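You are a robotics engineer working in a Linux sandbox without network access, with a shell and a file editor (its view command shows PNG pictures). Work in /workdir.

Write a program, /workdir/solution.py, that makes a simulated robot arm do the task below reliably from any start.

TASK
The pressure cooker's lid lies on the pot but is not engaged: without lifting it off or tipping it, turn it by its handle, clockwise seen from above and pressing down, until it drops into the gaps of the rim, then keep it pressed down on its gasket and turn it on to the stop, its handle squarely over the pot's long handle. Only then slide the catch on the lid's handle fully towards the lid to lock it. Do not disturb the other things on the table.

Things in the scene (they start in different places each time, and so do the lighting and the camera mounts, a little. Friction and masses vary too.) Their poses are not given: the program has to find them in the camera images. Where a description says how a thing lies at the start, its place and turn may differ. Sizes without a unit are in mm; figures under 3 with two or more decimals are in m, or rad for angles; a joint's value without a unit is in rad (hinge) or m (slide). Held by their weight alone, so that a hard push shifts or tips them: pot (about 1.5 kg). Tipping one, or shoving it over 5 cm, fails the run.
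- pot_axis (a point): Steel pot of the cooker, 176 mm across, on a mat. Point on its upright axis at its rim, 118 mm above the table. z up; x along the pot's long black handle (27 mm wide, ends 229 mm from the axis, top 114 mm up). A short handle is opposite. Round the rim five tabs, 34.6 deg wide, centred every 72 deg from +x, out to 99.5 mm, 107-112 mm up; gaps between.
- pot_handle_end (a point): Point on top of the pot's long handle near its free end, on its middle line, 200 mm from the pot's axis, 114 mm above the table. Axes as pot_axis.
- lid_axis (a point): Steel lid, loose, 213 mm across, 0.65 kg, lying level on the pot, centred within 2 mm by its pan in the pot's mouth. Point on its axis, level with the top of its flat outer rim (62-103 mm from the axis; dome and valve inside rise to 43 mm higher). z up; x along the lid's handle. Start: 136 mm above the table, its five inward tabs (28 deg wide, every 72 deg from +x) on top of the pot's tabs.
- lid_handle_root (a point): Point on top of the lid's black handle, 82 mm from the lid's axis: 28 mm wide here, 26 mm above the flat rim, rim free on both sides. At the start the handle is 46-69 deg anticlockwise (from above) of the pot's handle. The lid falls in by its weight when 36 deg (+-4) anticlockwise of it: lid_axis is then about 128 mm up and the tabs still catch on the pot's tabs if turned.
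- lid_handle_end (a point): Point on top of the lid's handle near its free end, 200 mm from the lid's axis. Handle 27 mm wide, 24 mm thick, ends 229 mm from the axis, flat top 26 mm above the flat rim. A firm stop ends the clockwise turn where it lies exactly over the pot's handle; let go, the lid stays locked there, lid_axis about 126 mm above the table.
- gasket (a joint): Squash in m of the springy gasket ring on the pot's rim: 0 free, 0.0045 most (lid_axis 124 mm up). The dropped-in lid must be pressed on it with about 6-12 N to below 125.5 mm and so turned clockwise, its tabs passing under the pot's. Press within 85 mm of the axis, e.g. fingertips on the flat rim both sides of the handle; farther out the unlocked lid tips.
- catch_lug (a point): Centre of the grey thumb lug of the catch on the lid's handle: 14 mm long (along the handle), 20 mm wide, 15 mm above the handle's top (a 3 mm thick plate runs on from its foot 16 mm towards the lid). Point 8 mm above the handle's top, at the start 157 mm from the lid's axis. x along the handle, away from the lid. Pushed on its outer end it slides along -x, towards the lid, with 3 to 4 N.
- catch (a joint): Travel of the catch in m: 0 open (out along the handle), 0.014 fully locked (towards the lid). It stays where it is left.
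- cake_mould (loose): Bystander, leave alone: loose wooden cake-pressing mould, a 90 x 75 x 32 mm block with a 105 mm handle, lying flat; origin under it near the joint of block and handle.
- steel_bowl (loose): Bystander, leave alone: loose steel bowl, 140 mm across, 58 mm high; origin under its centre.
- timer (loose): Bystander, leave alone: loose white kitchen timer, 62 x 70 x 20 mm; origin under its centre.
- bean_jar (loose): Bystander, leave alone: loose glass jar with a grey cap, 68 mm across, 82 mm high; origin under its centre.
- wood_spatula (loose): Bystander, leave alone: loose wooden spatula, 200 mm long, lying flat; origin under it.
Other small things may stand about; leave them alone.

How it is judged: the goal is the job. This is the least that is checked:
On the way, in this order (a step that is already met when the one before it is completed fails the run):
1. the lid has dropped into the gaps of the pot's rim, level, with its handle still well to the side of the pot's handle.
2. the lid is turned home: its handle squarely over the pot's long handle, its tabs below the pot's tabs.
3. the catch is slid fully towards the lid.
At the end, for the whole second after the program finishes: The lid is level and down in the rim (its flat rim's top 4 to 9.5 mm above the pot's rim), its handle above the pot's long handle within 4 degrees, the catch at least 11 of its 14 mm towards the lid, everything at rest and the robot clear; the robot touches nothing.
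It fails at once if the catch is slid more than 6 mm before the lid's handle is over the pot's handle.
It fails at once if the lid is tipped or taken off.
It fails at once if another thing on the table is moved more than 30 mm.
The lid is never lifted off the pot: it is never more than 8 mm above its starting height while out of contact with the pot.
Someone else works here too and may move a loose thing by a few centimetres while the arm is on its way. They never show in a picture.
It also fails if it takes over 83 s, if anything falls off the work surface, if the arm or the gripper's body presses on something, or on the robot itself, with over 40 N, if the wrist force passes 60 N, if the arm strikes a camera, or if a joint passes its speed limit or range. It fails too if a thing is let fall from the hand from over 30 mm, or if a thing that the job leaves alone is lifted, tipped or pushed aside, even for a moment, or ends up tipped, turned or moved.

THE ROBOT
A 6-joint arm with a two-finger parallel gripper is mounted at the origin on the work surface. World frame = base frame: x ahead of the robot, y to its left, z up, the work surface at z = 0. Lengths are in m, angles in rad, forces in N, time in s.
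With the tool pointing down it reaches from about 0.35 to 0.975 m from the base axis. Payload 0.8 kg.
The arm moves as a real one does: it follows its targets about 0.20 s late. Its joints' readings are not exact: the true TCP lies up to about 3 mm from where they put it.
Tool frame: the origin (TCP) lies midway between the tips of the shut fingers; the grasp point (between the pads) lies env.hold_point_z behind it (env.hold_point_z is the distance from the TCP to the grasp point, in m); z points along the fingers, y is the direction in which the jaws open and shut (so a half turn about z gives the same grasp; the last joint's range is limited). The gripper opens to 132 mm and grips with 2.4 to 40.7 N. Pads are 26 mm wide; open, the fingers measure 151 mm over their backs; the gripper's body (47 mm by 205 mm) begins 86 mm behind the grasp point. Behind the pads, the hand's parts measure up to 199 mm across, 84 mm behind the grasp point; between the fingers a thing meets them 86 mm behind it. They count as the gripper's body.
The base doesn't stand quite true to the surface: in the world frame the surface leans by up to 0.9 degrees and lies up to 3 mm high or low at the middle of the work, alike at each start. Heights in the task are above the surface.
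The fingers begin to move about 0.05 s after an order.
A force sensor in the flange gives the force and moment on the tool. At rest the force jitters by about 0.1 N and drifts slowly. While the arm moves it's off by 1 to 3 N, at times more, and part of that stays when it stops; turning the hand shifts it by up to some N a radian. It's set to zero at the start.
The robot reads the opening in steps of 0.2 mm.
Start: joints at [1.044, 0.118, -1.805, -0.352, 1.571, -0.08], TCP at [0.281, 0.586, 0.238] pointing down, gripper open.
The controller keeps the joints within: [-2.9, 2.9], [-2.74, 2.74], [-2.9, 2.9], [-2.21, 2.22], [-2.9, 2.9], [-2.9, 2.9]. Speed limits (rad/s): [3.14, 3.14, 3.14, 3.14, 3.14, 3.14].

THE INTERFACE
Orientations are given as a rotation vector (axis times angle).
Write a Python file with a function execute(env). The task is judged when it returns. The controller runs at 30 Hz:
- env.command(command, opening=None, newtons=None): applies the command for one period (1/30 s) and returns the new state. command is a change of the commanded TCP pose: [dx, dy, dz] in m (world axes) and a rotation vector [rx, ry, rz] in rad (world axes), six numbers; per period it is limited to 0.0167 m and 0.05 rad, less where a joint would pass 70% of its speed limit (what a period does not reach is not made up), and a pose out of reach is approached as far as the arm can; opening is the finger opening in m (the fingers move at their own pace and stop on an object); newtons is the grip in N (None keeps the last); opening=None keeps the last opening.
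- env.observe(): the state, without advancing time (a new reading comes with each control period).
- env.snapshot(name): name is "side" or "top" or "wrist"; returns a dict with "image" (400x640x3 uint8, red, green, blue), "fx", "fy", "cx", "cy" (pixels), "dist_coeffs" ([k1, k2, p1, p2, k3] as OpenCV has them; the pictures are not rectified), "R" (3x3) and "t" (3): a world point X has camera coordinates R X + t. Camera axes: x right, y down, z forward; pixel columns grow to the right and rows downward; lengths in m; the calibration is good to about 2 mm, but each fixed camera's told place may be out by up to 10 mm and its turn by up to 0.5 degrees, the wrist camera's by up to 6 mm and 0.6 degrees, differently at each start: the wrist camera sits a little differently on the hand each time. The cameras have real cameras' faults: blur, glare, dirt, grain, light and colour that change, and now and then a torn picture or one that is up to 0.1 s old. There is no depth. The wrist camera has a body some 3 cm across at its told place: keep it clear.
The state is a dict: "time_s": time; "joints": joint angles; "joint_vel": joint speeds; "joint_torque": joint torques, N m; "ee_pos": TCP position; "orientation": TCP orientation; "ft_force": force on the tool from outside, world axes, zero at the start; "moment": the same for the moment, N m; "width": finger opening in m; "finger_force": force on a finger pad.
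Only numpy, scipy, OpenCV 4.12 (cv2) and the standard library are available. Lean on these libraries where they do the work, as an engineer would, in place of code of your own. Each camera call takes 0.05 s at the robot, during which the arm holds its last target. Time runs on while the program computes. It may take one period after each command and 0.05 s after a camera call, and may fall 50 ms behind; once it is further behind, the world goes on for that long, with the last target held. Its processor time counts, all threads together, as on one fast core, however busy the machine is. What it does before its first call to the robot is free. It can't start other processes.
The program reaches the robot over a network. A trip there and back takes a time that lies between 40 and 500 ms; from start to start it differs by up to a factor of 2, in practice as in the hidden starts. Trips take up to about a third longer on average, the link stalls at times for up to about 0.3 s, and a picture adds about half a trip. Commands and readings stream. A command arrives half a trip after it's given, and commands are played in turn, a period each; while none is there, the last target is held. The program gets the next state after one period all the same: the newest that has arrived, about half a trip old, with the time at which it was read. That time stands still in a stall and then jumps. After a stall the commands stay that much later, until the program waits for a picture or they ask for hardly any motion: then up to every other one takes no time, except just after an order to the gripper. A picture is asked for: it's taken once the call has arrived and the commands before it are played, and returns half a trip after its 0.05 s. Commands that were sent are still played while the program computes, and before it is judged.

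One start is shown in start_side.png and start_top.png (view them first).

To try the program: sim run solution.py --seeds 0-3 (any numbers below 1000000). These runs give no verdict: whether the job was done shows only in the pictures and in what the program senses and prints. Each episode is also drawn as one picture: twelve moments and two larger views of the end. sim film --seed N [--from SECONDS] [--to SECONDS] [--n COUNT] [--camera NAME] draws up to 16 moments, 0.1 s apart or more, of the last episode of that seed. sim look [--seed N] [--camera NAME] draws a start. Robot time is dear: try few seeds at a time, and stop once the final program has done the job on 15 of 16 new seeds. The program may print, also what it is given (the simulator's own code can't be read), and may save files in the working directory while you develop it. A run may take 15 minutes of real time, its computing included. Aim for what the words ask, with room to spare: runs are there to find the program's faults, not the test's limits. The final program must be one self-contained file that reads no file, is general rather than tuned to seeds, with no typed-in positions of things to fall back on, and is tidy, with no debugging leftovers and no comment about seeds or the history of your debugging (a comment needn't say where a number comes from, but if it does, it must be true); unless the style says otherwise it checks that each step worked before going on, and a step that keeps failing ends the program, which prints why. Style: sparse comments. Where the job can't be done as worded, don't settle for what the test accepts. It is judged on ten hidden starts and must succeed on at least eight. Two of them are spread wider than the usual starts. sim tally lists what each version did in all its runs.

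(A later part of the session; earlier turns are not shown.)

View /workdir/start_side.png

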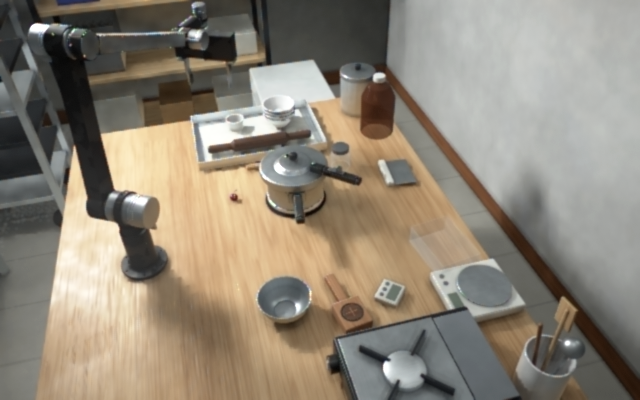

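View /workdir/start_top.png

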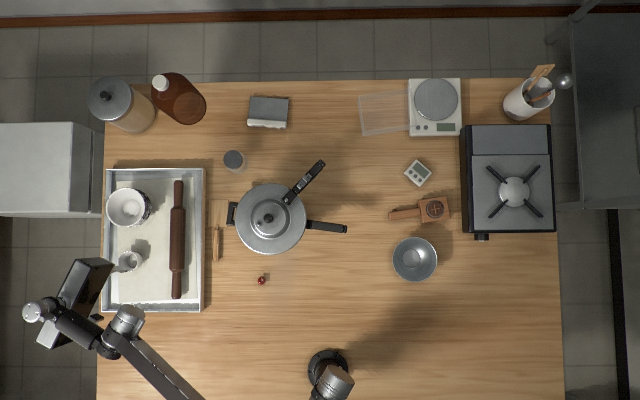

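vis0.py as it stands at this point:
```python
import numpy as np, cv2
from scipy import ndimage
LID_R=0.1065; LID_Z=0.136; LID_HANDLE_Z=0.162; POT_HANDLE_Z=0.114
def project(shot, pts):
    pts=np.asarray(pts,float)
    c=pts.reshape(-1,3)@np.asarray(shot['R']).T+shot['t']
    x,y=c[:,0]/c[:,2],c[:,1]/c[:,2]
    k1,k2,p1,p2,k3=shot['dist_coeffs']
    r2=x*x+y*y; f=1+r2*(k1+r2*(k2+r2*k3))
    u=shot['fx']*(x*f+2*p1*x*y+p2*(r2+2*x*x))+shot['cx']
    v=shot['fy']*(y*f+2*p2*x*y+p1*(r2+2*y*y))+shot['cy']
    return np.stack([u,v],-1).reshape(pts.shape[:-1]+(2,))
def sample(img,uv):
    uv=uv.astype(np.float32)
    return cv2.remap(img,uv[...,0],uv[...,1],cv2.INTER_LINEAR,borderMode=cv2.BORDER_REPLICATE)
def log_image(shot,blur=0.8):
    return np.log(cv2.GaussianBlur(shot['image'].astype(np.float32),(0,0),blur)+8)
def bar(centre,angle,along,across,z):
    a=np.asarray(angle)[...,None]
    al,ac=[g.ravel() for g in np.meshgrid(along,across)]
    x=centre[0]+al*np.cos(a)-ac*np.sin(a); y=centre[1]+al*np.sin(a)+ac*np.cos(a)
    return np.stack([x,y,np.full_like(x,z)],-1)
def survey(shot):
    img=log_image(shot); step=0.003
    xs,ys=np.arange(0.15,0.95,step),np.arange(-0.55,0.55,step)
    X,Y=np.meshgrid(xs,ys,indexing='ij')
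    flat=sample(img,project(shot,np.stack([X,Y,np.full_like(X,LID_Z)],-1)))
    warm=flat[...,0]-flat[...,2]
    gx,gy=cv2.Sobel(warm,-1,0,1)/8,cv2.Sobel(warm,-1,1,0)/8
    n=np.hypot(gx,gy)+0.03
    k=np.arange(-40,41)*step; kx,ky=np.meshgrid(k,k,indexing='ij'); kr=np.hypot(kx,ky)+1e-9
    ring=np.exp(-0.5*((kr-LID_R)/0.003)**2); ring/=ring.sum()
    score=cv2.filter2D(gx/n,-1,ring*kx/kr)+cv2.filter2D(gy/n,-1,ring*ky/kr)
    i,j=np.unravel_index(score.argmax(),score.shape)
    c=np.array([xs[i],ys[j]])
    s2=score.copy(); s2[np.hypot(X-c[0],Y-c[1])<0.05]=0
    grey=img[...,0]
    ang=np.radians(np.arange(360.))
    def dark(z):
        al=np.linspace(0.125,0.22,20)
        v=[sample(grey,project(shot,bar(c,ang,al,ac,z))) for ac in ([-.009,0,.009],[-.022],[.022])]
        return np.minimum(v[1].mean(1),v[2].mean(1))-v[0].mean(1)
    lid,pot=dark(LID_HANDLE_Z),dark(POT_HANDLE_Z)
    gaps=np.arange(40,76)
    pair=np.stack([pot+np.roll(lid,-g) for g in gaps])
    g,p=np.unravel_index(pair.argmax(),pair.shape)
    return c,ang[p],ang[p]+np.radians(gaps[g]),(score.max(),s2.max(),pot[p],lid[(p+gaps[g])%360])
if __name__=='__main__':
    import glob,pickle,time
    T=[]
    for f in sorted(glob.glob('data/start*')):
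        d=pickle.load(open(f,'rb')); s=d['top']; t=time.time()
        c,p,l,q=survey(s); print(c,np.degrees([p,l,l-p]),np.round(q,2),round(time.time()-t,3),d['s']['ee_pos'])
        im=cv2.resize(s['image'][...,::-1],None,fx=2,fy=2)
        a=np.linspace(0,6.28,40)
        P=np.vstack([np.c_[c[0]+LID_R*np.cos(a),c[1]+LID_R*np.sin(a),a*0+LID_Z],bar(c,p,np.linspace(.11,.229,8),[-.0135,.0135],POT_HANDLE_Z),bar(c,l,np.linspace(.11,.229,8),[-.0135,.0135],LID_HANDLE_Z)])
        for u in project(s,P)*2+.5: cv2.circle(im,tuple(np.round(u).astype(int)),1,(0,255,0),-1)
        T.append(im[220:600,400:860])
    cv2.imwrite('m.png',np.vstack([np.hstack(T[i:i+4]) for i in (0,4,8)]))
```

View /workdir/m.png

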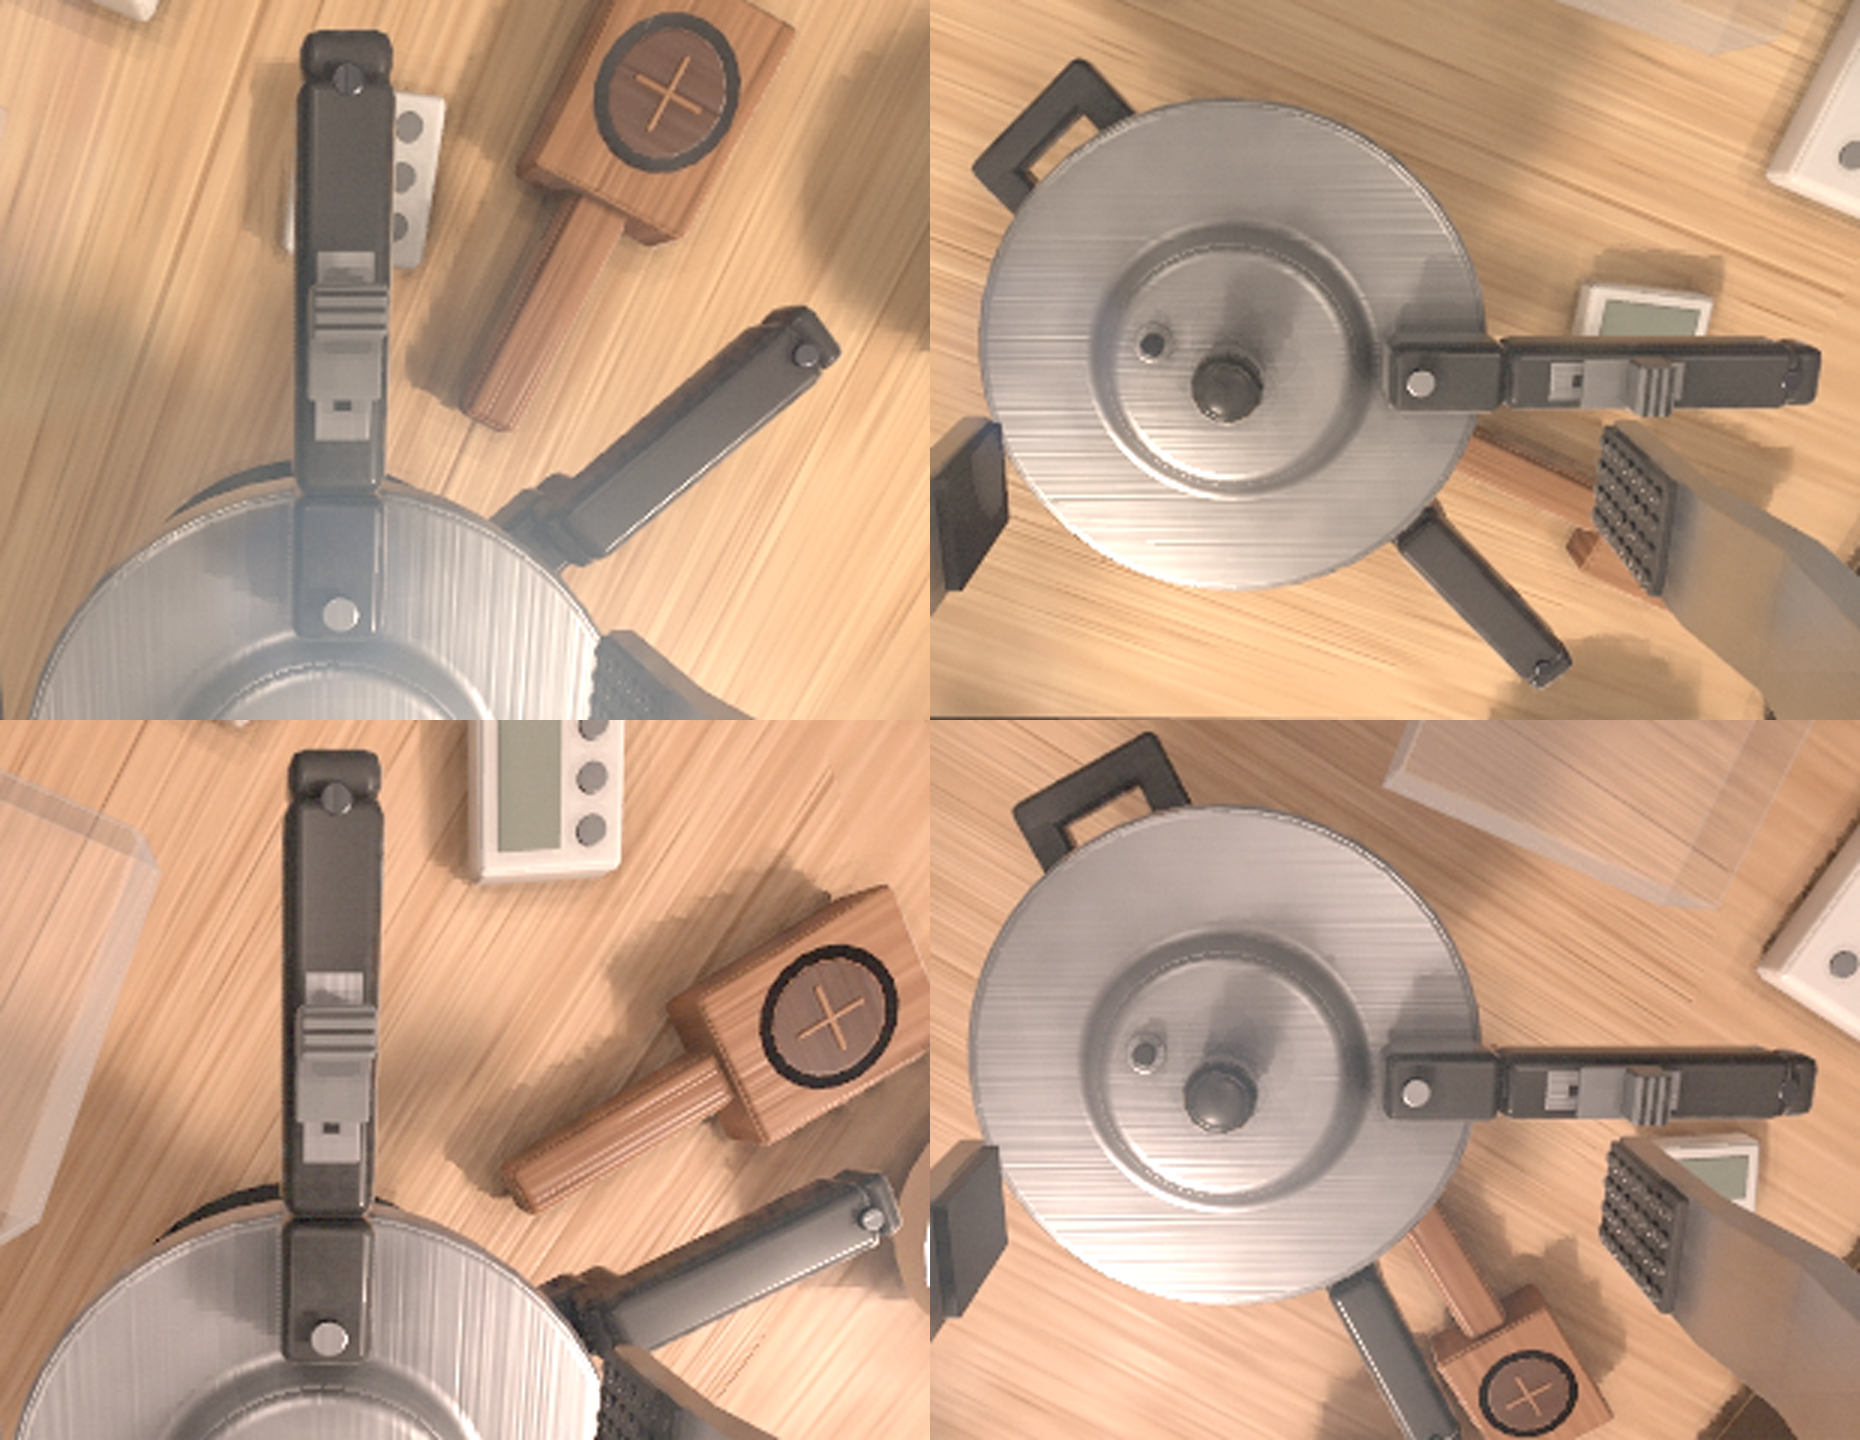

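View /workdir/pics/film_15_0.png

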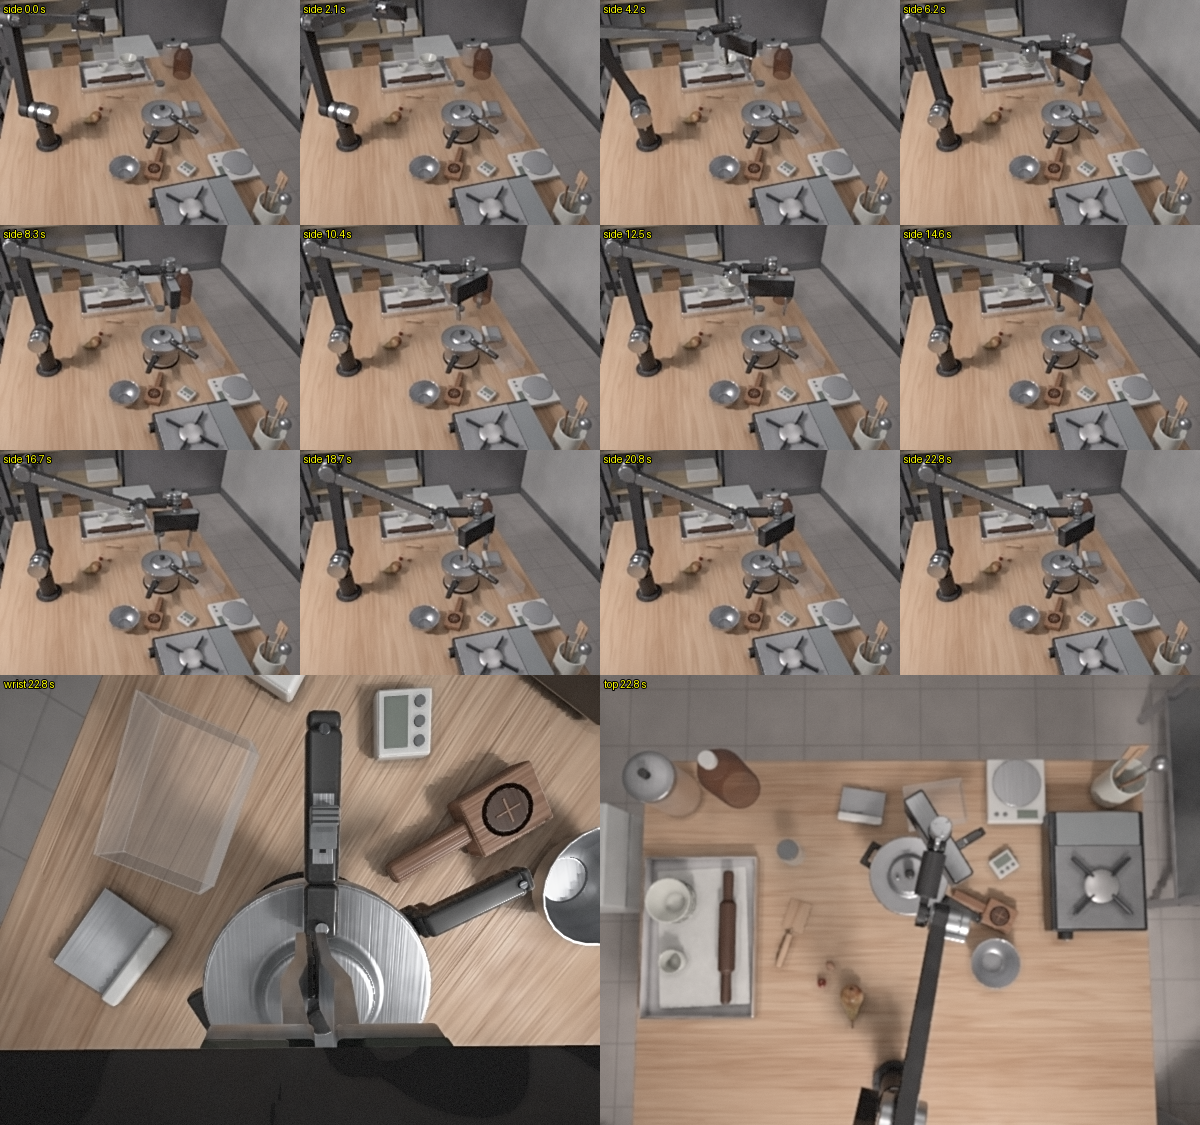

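```bash
cd /workdir; cat > p_vision.py <<'E'
"""Close a pressure cooker: turn its lid into the rim, press it home, slide the catch."""
import cv2
import numpy as np
from scipy.optimize import least_squares
from scipy.spatial.transform import Rotation

LID_RADIUS = 0.1065
LID_START_Z = 0.136
LID_LOCKED_Z = 0.126
HANDLE_RISE = 0.026
HANDLE_HALF_WIDTH = 0.0135
HANDLE_THICKNESS = 0.024
POT_HANDLE_Z = 0.114
EDGE_ROUNDING = 0.002

# The scene vector: lid centre and height, both handles' bearings, the pot's axis relative to
# the lid's, the surface's lean, and the wrist camera's mounting error in its own axes.
XY, Z, LID, POT = slice(0, 2), 2, 3, 4
POT_SHIFT, LEAN, CAM_SHIFT, CAM_TURN = slice(5, 7), slice(7, 9), slice(9, 12), slice(12, 15)
SCENE_SPREAD = np.array([0.1, 0.1, 0.003, 1, 1] + [0.0007] * 2 + [0.008] * 2 + [0.004] * 3 + [0.006] * 3)
VIEW_SPREAD = np.r_[SCENE_SPREAD[:7], SCENE_SPREAD[7:] * 0.02]

RIM_BEARINGS = np.radians(np.arange(0, 360, 3))
HANDLE_STATIONS = np.linspace(0.128, 0.212, 22)
PART = np.repeat(np.arange(5), [len(RIM_BEARINGS)] + [len(HANDLE_STATIONS)] * 4)
RIM, LID_CW, LID_CCW, POT_CW, POT_CCW = range(5)


class Failure(Exception):
    pass


def wrap(angle):
    return (angle + np.pi) % (2 * np.pi) - np.pi


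def heading(angle):
    return np.stack([np.cos(angle), np.sin(angle)], -1)


def at_height(xy, z):
    return np.concatenate([xy, np.broadcast_to(z, xy.shape[:-1])[..., None]], -1)


# ---------------------------------------------------------------- vision

class View:
    """One picture with its camera model."""

    def __init__(self, shot):
        self.R, self.t = np.asarray(shot["R"]), np.asarray(shot["t"])
        self.K = np.array([[shot["fx"], 0, shot["cx"]], [0, shot["fy"], shot["cy"]], [0, 0, 1]])
        self.distortion = np.asarray(shot["dist_coeffs"], float)
        self.eye = -self.R.T @ self.t
        log = np.log(cv2.GaussianBlur(shot["image"].astype(np.float32), (0, 0), 0.8) + 8)
        # Steel and black plastic are both less warm in colour than the wood below them.
        self.warmth = log[..., 0] - log[..., 2]
        self.brightness = self.warmth + 0.5 * log[..., 0]
        self.edges = None

    def project(self, points, scene=None):
        turn, shift = (np.zeros(3), np.zeros(3)) if scene is None else (scene[CAM_TURN], scene[CAM_SHIFT])
        local = points.reshape(-1, 3) @ self.R.T + self.t
        pixels = cv2.projectPoints(local, turn, shift, self.K, self.distortion)[0]
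        return pixels.reshape(points.shape[:-1] + (2,))


def sample(image, pixels):
    return cv2.remap(image, pixels.astype(np.float32), None, cv2.INTER_LINEAR, borderMode=cv2.BORDER_REPLICATE)


def find_lid_centre(view, near, reach, z):
    """The centre and score of the best lid-sized circle that is warmer outside than inside."""
    step = 0.003
    span = np.arange(-reach - 0.12, reach + 0.12, step)
    grid = near + np.stack(np.meshgrid(span, span), -1)
    coarse = view.project(at_height(grid[::4, ::4], z)).astype(np.float32)
    index = np.stack(np.meshgrid(*[np.arange(len(span)) / 4] * 2), -1)
    flat = sample(view.warmth, sample(coarse, index))
    gx, gy = cv2.Sobel(flat, -1, 1, 0) / 8, cv2.Sobel(flat, -1, 0, 1) / 8
    strength = np.hypot(gx, gy) + 0.03
    kx, ky = np.meshgrid(*[np.arange(-40, 41) * step] * 2)
    radius = np.hypot(kx, ky) + 1e-9
    ring = np.exp(-0.5 * ((radius - LID_RADIUS) / step) ** 2)
    ring /= ring.sum() * radius
    score = cv2.filter2D(gx / strength, -1, ring * kx) + cv2.filter2D(gy / strength, -1, ring * ky)
    score, grid = score[40:-40, 40:-40], grid[40:-40, 40:-40]
    best = np.unravel_index(score.argmax(), score.shape)
    return grid[best], score[best]


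def handle_contrast(view, centre, bearings, z):
    """For each bearing, how much darker a handle-shaped bar is than the strips on both its sides."""
    def strip(offset):
        along, across = heading(bearings)[:, None], heading(bearings + np.pi / 2)[:, None]
        xy = centre + HANDLE_STATIONS[::2, None] * along + offset * across
        return sample(view.brightness, view.project(at_height(xy, z))).mean(1)

    return np.minimum(strip(-0.022), strip(0.022)) - (strip(-0.009) + strip(0) + strip(0.009)) / 3


def survey(view):
    """A rough scene from one overhead picture, or None."""
    centre, score = find_lid_centre(view, np.array([0.55, 0.0]), 0.45, LID_START_Z)
    bearings = np.radians(np.arange(360))
    lid = handle_contrast(view, centre, bearings, LID_START_Z + HANDLE_RISE)
    pot = handle_contrast(view, centre, bearings, POT_HANDLE_Z)
    gaps = np.arange(40, 80)
    pairs = np.stack([pot + np.roll(lid, -gap) for gap in gaps])
    gap, bearing = np.unravel_index(pairs.argmax(), pairs.shape)
    if score < 0.35 or pairs.max() < 0.3:
        return None
    scene = np.zeros(len(SCENE_SPREAD))
    scene[XY], scene[Z] = centre, LID_START_Z
    scene[POT] = wrap(bearings[bearing])
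    scene[LID] = scene[POT] + np.radians(gaps[gap])
    return scene


def outline(view, scene):
    """World points on the silhouettes of the lid and both handles, and their outward normals."""
    normals = [heading(RIM_BEARINGS)]
    points = [at_height(scene[XY] + LID_RADIUS * normals[0], scene[Z] - EDGE_ROUNDING)]
    for axis, bearing, top in ((scene[XY], scene[LID], scene[Z] + HANDLE_RISE),
                               (scene[XY] + scene[POT_SHIFT], scene[POT], POT_HANDLE_Z)):
        for side in (-1, 1):
            normal = side * heading(bearing + np.pi / 2)
            faces_camera = (view.eye[:2] - axis) @ normal > HANDLE_HALF_WIDTH
            z = top - (HANDLE_THICKNESS - EDGE_ROUNDING if faces_camera else EDGE_ROUNDING)
            xy = axis + HANDLE_STATIONS[:, None] * heading(bearing) + HANDLE_HALF_WIDTH * normal
            points.append(at_height(xy, z))
            normals.append(np.tile(normal, (len(xy), 1)))
    points = np.vstack(points)
    points[:, 2] += (points[:, :2] - scene[XY]) @ scene[LEAN]
    return points, at_height(np.vstack(normals), 0.0)


def clear_of_hand(pixels):
    """Which pixels of a wrist picture are not covered by the open gripper."""
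    aside, v = np.abs(pixels[:, 0] - 320), pixels[:, 1]
    return (v > 6) & (v < 315) & (aside < 312) & ~((aside > 80) & (v > 218))


def match_edges(view, scene, reach, parts):
    """Look up to reach pixels across the predicted outline for the real one."""
    points, normals = outline(view, scene)
    pixels = view.project(points, scene)
    along = view.project(points + 0.001 * np.cross([0, 0, 1], normals), scene) - pixels
    along /= np.linalg.norm(along, axis=1, keepdims=True)
    across = along[:, ::-1] * [-1, 1]
    offsets = np.arange(-reach - 0.5, reach + 0.6, 0.25)
    lines = pixels[:, None] + offsets[:, None] * across[:, None]
    profile = sum(np.where(PART[:, None] == RIM, sample(view.warmth, lines + k * along[:, None]),
                           sample(view.brightness, lines + k * along[:, None])) for k in (-1.5, 0, 1.5)) / 3
    slope = profile[:, 4:] - profile[:, :-4]
    best = slope.argmax(1)
    usable = clear_of_hand(pixels) & np.isin(PART, parts)
    usable[PART == RIM] &= np.abs(wrap(RIM_BEARINGS - scene[LID])) > 0.25
    keep = usable & (slope.max(1) > 0.025) & (best > 0) & (best < slope.shape[1] - 1)
    view.edges = keep, (pixels + offsets[2:-2][best, None] * across)[keep], across[keep]


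def edge_errors(view, scene):
    keep, found, across = view.edges
    return np.sum((view.project(outline(view, scene)[0][keep], scene) - found) * across, axis=1)


def fit_scene(views, prior, spread):
    def residuals(x):
        errors = np.concatenate([edge_errors(view, prior + x * spread) for view in views])
        return np.r_[errors / (1 + errors ** 2) ** 0.25, x]

    return prior + spread * least_squares(residuals, np.zeros(len(prior)), x_scale="jac", max_nfev=12).x


def trace(view, scene, parts=range(5)):
    """Fit the outline to one wrist picture, starting from a scene that is a few mm out."""
    for reach in (7, 3, 2):
        match_edges(view, scene, reach, parts)
        scene = fit_scene([view], scene, VIEW_SPREAD)
    return scene


def support(view, scene):
    """The share of each part's outline that was found within a pixel of the scene's."""
    good = PART[view.edges[0]][np.abs(edge_errors(view, scene)) < 1]
    return np.bincount(good, minlength=5) / np.bincount(PART)


def trace_open_lid(view, scene):
    """Find the unturned lid anew in a wrist picture; it may have been moved since."""
    scene = scene.copy()
    scene[XY] = find_lid_centre(view, scene[XY], 0.08, scene[Z])[0]
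    for handle, z in ((LID, scene[Z] + HANDLE_RISE), (POT, POT_HANDLE_Z - HANDLE_THICKNESS / 2)):
        bearings = scene[handle] + np.radians(np.arange(-20, 21))
        scene[handle] = bearings[handle_contrast(view, scene[XY], bearings, z).argmax()]
    return trace(view, scene)
E
cat > tv.py <<'E'
from p_vision import *
import glob,pickle,time
np.set_printoptions(precision=2,suppress=True,linewidth=200)
def fmt(s): return np.r_[s[:3]*1e3,np.degrees(s[3:5]),s[5:7]*1e3,np.degrees(s[7:9]),s[9:12]*1e3,np.degrees(s[12:])]
def draw(shot,v,s):
    im=shot['image'][...,::-1].astype(float); im=(np.clip(im/np.percentile(im,99),0,1)**.7*255).astype(np.uint8)
    im=cv2.resize(im,None,fx=2,fy=2,interpolation=cv2.INTER_CUBIC)
    for u in v.project(outline(v,s)[0],s)*2+.5: cv2.circle(im,tuple(np.round(u).astype(int)),1,(0,255,0),-1)
    if v.edges:
      for u in v.edges[1]*2+.5: cv2.circle(im,tuple(np.round(u).astype(int)),1,(0,0,255),-1)
    return im[:660,330:1050]
if __name__=='__main__':
  for f in sorted(glob.glob('data/start*'))[:3]:
    t=time.time();print(fmt(survey(View(pickle.load(open(f,'rb'))['top'])))[:5],time.time()-t)
  T=[]
  for f in sorted(glob.glob('data/w_*')):
    c,pa,la,S,log=pickle.load(open(f,'rb'))
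    s0=np.zeros(15); s0[:5]=*c,.136,la,pa
    V=[View(s) for s,_ in S[:4]]
    for v in V:
        t=time.time(); s=trace_open_lid(v,s0); print(fmt(s)[:7],support(v,s),round(time.time()-t,2))
    s[Z]=.136;s[5:]=0
    for sub in ([0,1,2,3],[0,1],[1,2],[0,3],[0,2]):
        t=time.time(); j=fit_scene([V[i] for i in sub],s,SCENE_SPREAD); print(sub,fmt(j),round(time.time()-t,2))
    j=fit_scene(V,s,SCENE_SPREAD); print([support(v,j) for v in V])
    T.append(np.hstack([draw(S[i][0],V[i],j) for i in (0,1,3)]))
  cv2.imwrite('m.png',np.vstack(T[:2]))
E
OMP_NUM_THREADS=1 python3 tv.py
```

View /workdir/m.png

```text
[ 586.  -39.  136.  -60. -122.] 0.1716763973236084
[529.  39. 136.  -6. -60.] 0.16046142578125
[ 493.  -21.  136.  -46. -112.] 0.15843629837036133
[461.88 167.89 133.58   8.04 312.7   -0.08  -0.08] [0.75 0.   1.   0.   0.77] 0.49
[461.8  176.79 132.99   8.58 313.95   0.31   0.3 ] [0.77 0.   0.86 1.   0.  ] 0.64
[470.39 176.83 132.96   8.38 313.32  -0.08  -0.08] [0.85 0.55 1.   0.73 0.95] 0.75
[461.07 175.64 135.79   8.54 313.02  -0.22  -0.2 ] [0.28 0.59 1.   0.   0.59] 0.49
[0, 1, 2, 3] [465.43 172.22 133.74   7.87 312.62   0.05   0.17   0.79   0.59  -5.69   3.22   1.11  -0.08   0.1   -0.57] 0.69
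[0, 1] [466.46 171.76 139.94   8.55 313.1   -0.02   0.04   0.74   0.86  -4.52   0.04   6.97  -0.38  -0.19  -0.01] 0.31
[1, 2] [466.05 172.02 137.45   8.71 313.42   0.07   0.06  -0.15   0.98  -4.76   0.79   5.54  -0.26  -0.03   0.03] 0.31
[0, 3] [465.25 172.07 135.41   8.47 312.93  -0.22  -0.2    0.5    0.58  -4.83   2.73   2.1   -0.14   0.1    0.09] 0.29
[0, 2] [465.75 172.23 133.91   8.33 313.27  -0.12  -0.09   0.7    0.09  -5.71   1.52   1.55  -0.35   0.11   0.08] 0.3
[array([0.75, 0.  , 1.  , 0.  , 0.68]), array([0.78, 0.  , 1.  , 0.  , 0.  ]), array([0.85, 0.55, 1.  , 0.18, 1.  ]), array([0.27, 0.59, 1.  , 0.  , 0.23])]
[578.62 -37.84 132.88 -70.53 245.01  -0.04   0.02] [0.78 0.   0.91 0.95 0.  ] 0.4
[579.62 -30.33 132.81 -68.8  244.76   0.34  -0.16] [0.72 0.55 0.09 1.   0.09] 0.51
[586.86 -31.25 133.53 -69.25 244.05  -0.03   0.01] [0.79 0.   1.   0.68 1.  ] 0.48
[580.08 -29.76 129.82 -69.07 244.81   0.71  -0.33] [0.12 0.5  0.41 1.   0.  ] 0.51
[0, 1, 2, 3] [582.73 -34.62 140.05 -69.4  243.98  -0.04   0.03   0.25   0.32  -2.78   5.01   7.94   0.24   0.7   -0.13] 0.58
[0, 1] [582.96 -34.68 135.64 -69.41 244.96   0.16  -0.07   0.09  -0.29  -4.36   6.19   3.52   0.23   0.89   0.24] 0.33
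[1, 2] [582.74 -34.59 138.84 -68.91 244.22   0.01  -0.01   0.29   0.42  -1.03   1.97   7.16  -0.23   0.41   0.1 ] 0.31
[0, 3] [583.36 -33.98 136.03 -69.57 244.87   0.26  -0.12   0.17   0.25  -3.27   5.27   4.26  -0.03   0.82   0.25] 0.31
[0, 2] [582.5  -34.21 142.19 -69.83 244.26   0.09  -0.02   0.6   -0.67   1.98   6.8    9.33   0.58  -0.05  -0.02] 0.31
[array([0.78, 0.  , 0.  , 0.95, 0.  ]), array([0.72, 0.09, 1.  , 1.  , 0.09]), array([0.79, 0.  , 0.91, 1.  , 0.95]), array([0.18, 0.09, 0.82, 1.  , 0.  ])]
[577.82 -41.25 136.14 -60.52 237.67   0.41  -0.26] [0.78 0.   1.   0.   0.95] 0.43
[579.49 -35.13 135.16 -59.07 239.11   0.32  -0.2 ] [0.78 0.64 0.82 1.   0.  ] 0.58
[585.51 -36.92 135.51 -59.36 238.52  -0.07   0.04] [0.81 0.   1.   1.   0.36] 0.59
[576.58 -34.99 123.35 -58.92 238.67  -0.2    0.12] [0.15 1.   1.   0.   0.91] 0.6
[0, 1, 2, 3] [581.57 -38.87 135.61 -60.11 237.5    0.15  -0.04   0.25  -0.05  -2.71   5.12   1.03   0.09   0.39  -0.69] 0.78
[0, 1] [581.43 -39.66 142.73 -59.53 238.32   0.17  -0.05   0.43  -0.11  -3.74   1.9    7.85  -0.19   0.44   0.13] 0.38
[1, 2] [581.47 -39.18 140.33 -59.05 238.53   0.08  -0.06   0.4    0.41  -1.33   0.78   6.37  -0.38   0.2    0.05] 0.33
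[0, 3] [581.33 -38.62 137.75 -59.71 237.83   0.04  -0.02   0.59   0.66  -3.19   3.83   2.19  -0.15   0.59   0.19] 0.35
[0, 2] [581.31 -38.63 138.83 -60.01 238.37   0.07  -0.01   0.59  -0.87   1.27   5.3    3.58   0.22  -0.25  -0.07] 0.39
[array([0.78, 0.  , 0.  , 0.  , 0.68]), array([0.78, 0.05, 0.91, 0.  , 0.05]), array([0.81, 0.  , 1.  , 0.23, 1.  ]), array([0.12, 0.32, 0.41, 0.  , 0.64])]
```

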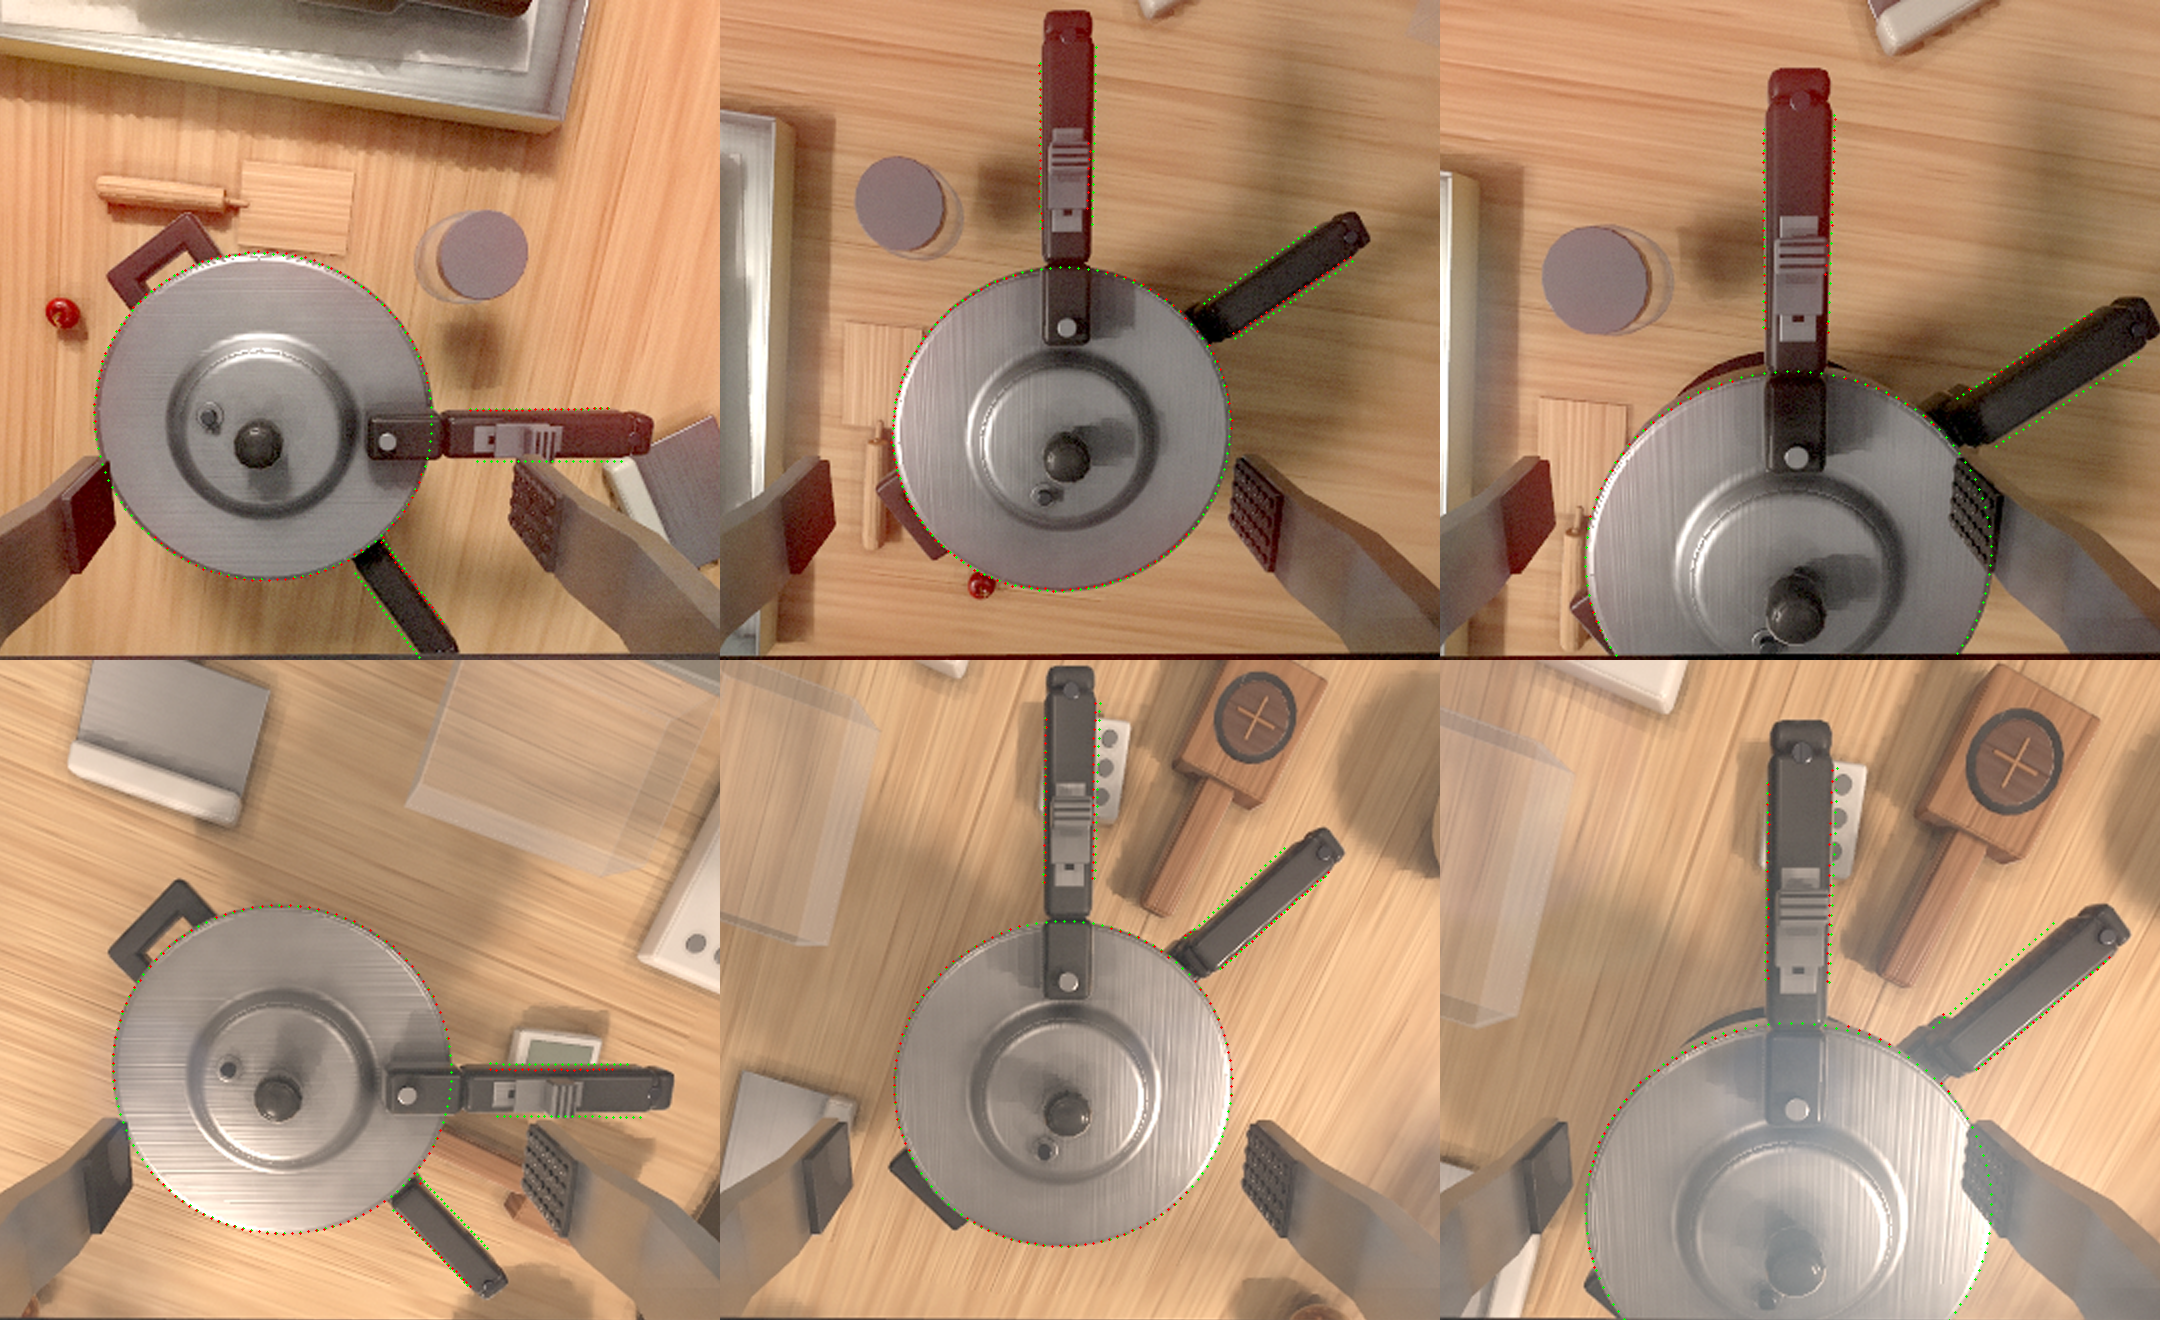

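```bash
cd /workdir; python3 - <<'E'
s=open('p_vision.py').read()
s=s.replace('''EDGE_ROUNDING = 0.002
''','''RIM_ROUNDING = 0.003
HANDLE_ROUNDING = 0.005
''')
s=s.replace('''# the lid's, the surface's lean, and the wrist camera's mounting error in its own axes.
XY, Z, LID, POT = slice(0, 2), 2, 3, 4
POT_SHIFT, LEAN, CAM_SHIFT, CAM_TURN = slice(5, 7), slice(7, 9), slice(9, 12), slice(12, 15)
SCENE_SPREAD = np.array([0.1, 0.1, 0.003, 1, 1] + [0.0007] * 2 + [0.008] * 2 + [0.004] * 3 + [0.006] * 3)
VIEW_SPREAD = np.r_[SCENE_SPREAD[:7], SCENE_SPREAD[7:] * 0.02]
''','''# the lid's, how much slimmer the handles look than they are, the surface's lean, and the wrist
# camera's mounting error in its own axes.
XY, Z, LID, POT, POT_SHIFT, SLIM = slice(0, 2), 2, 3, 4, slice(5, 7), slice(7, 9)
LEAN, CAM_SHIFT, CAM_TURN = slice(9, 11), slice(11, 14), slice(14, 17)
SCENE_SPREAD = np.repeat([0.1, 0.002, 1, 0.0005, 0.0005, 0.005, 0.002, 0.003], [2, 1, 2, 2, 2, 2, 3, 3])
VIEW_SPREAD = np.r_[SCENE_SPREAD[:9], np.zeros(8)]
''')
a=s.index('    points = [at_height(scene[XY] + LID_RADIUS'); b=s.index('    points = np.vstack(points)')
s=s[:a]+'''    points = [at_height(scene[XY] + LID_RADIUS * normals[0], scene[Z] - RIM_ROUNDING)]
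    axes, tops = (scene[XY], scene[XY] + scene[POT_SHIFT]), (scene[Z] + HANDLE_RISE, POT_HANDLE_Z)
    for axis, bearing, top, slim in zip(axes, scene[[LID, POT]], tops, scene[SLIM]):
        for side in (-1, 1):
            normal = side * heading(bearing + np.pi / 2)
            slant = ((view.eye[:2] - axis) @ normal - HANDLE_HALF_WIDTH) / (view.eye[2] - top)
            z = top - (HANDLE_THICKNESS - HANDLE_ROUNDING if slant > 0 else HANDLE_ROUNDING)
            out = HANDLE_HALF_WIDTH - slim + HANDLE_ROUNDING * (np.hypot(1, slant) - 1)
            xy = axis + HANDLE_STATIONS[:, None] * heading(bearing) + out * normal
            points.append(at_height(xy, z))
            normals.append(np.tile(normal, (len(xy), 1)))
'''+s[b:]
a=s.index('def fit_scene'); b=s.index('def trace(')
s=s[:a]+'''def fit_scene(views, prior, spread):
    """The scene that best explains the views' edges; entries without spread stay as they are."""
    basis = np.diag(spread)[:, spread > 0]

    def residuals(x):
        errors = np.concatenate([edge_errors(view, prior + basis @ x) for view in views])
        return np.r_[errors / (1 + errors ** 2) ** 0.25, x]

    return prior + basis @ least_squares(residuals, np.zeros(basis.shape[1]), ftol=1e-3, max_nfev=12).x


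'''+s[b:]
open('p_vision.py','w').write(s)
s=open('tv.py').read()
s=s.replace("s[5:7]*1e3,np.degrees(s[7:9]),s[9:12]*1e3,np.degrees(s[12:])","s[5:9]*1e3,np.degrees(s[9:11]),s[11:14]*1e3,np.degrees(s[14:])").replace("zeros(15)","zeros(17)").replace("[:7]","[:9]")
open('tv.py','w').write(s)
E
OMP_NUM_THREADS=1 python3 tv.py
```

```text
[ 586.  -39.  136.  -60. -122.] 0.18496942520141602
[529.  39. 136.  -6. -60.] 0.20498156547546387
[ 493.  -21.  136.  -46. -112.] 0.15233540534973145
[461.89 167.86 134.57   8.4  313.43  -0.21  -0.19   0.26   1.69] [0.77 0.   1.   0.73 0.95] 0.16
[461.72 176.66 133.97   8.98 313.31  -0.41  -0.38   1.32   2.49] [0.78 0.77 1.   1.   0.68] 0.2
[470.39 176.87 133.99   9.45 313.31  -0.05  -0.04   3.02   0.79] [0.85 0.77 1.   1.   1.  ] 0.18
[461.15 175.53 137.58   9.1  313.01  -0.31  -0.3    1.52   4.22] [0.27 0.55 1.   0.91 1.  ] 0.24
[0, 1, 2, 3] [465.71 172.27 134.24   9.   313.37  -0.17  -0.14   1.76   1.7    0.71   0.36  -2.88   4.35   0.38   0.08  -0.3   -0.19] 0.54
[0, 1] [466.05 172.25 135.18   9.08 313.46  -0.18  -0.17   1.35   1.68   0.55   0.36  -4.17   3.57   1.28  -0.02  -0.12   0.01] 0.24
[1, 2] [466.08 172.28 134.49   9.22 313.39  -0.02  -0.01   1.8    1.08   0.28   0.34  -3.07   3.24   1.07  -0.06  -0.26  -0.03] 0.27
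[0, 3] [465.13 172.42 135.     8.97 313.4   -0.16  -0.14   1.3    2.39   0.21   0.28  -3.89   3.05   0.89  -0.15   0.01   0.06] 0.26
[0, 2] [465.99 172.3  135.29   9.35 313.37   0.01   0.01   2.65   0.93   0.32   0.05  -3.99   2.97   1.78  -0.1   -0.13   0.01] 0.28
[array([0.78, 0.  , 1.  , 0.73, 0.95]), array([0.79, 0.77, 1.  , 1.  , 0.55]), array([0.85, 0.09, 0.64, 1.  , 0.91]), array([0.27, 0.45, 1.  , 0.91, 0.  ])]
[578.66 -37.85 133.9  -70.06 244.2   -0.07   0.04   0.64   1.85] [0.78 0.   0.91 0.95 0.73] 0.18
[579.55 -30.36 133.95 -68.83 244.18  -0.07   0.03   1.13   1.67] [0.72 1.   1.   1.   1.  ] 0.16
[586.86 -31.3  134.58 -68.61 244.12  -0.08   0.04   1.71   0.87] [0.79 1.   0.86 1.   1.  ] 0.17
[579.41 -30.73 138.05 -68.48 244.33   0.22  -0.1    1.2    1.34] [0.2  1.   1.   1.   0.91] 0.16
[0, 1, 2, 3] [582.53 -34.46 137.06 -68.61 244.36  -0.11   0.06   1.3    1.16   0.48  -0.36   0.58   4.54   3.57   0.02   0.15   0.17] 0.47
[0, 1] [582.89 -34.58 135.29 -69.02 244.24  -0.08   0.04   1.27   1.55   0.25  -0.29  -0.27   5.07   2.15   0.01   0.26   0.06] 0.25
[1, 2] [582.78 -34.41 135.57 -68.73 244.13  -0.04   0.02   1.32   1.04   0.16  -0.26   1.95   4.23   2.12  -0.06  -0.05  -0.02] 0.22
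[0, 3] [583.31 -34.5  135.33 -69.08 244.3   -0.02   0.01   1.1    1.28   0.44  -0.15   0.04   5.34   2.14  -0.04   0.2    0.06] 0.32
[0, 2] [582.58 -34.29 136.54 -68.91 244.19  -0.03   0.01   1.85   1.     0.44  -0.53   1.5    5.75   2.94   0.18   0.03  -0.  ] 0.24
[array([0.78, 0.  , 0.  , 0.95, 0.73]), array([0.72, 1.  , 1.  , 1.  , 0.95]), array([0.79, 1.  , 1.  , 1.  , 1.  ]), array([0.19, 0.95, 1.  , 1.  , 0.91])]
[577.82 -41.25 137.1  -60.09 238.26   0.08  -0.05   0.46   1.34] [0.79 0.   1.   0.68 0.95] 0.27
[579.45 -35.12 136.32 -59.1  238.34  -0.16   0.1    0.79   2.33] [0.78 1.   1.   1.   1.  ] 0.16
[585.49 -36.91 136.52 -58.68 238.55  -0.15   0.09   1.75   0.9 ] [0.81 1.   1.   1.   1.  ] 0.18
[578.06 -35.52 139.55 -58.91 238.81   0.05  -0.03   1.01   1.43] [0.21 1.   1.   0.55 0.91] 0.17
[0, 1, 2, 3] [581.4  -38.79 137.89 -59.26 238.3    0.02   0.     1.24   1.26   0.52  -0.55   1.32   4.53   1.75   0.03  -0.24  -0.27] 0.53
[0, 1] [581.73 -39.12 136.66 -59.31 238.45   0.01  -0.01   1.03   1.72   0.22  -0.36  -1.58   4.53   0.75  -0.02   0.18   0.06] 0.28
[1, 2] [581.58 -39.01 136.1  -58.93 238.5    0.     0.     1.13   1.31   0.19  -0.36   0.92   4.28   0.35  -0.05  -0.15  -0.04] 0.29
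[0, 3] [581.28 -38.95 138.14 -59.36 238.42   0.     0.     1.03   1.16   0.55   0.02  -0.29   4.05   1.7   -0.05   0.04   0.03] 0.23
[0, 2] [581.46 -38.75 136.67 -59.07 238.53   0.03  -0.02   1.9    1.01   0.33  -0.64   0.26   5.25   0.55   0.1   -0.07  -0.01] 0.25
[array([0.79, 0.  , 0.14, 0.68, 0.95]), array([0.78, 1.  , 1.  , 1.  , 0.14]), array([0.81, 0.95, 1.  , 1.  , 1.  ]), array([0.21, 0.95, 1.  , 0.59, 0.91])]
```

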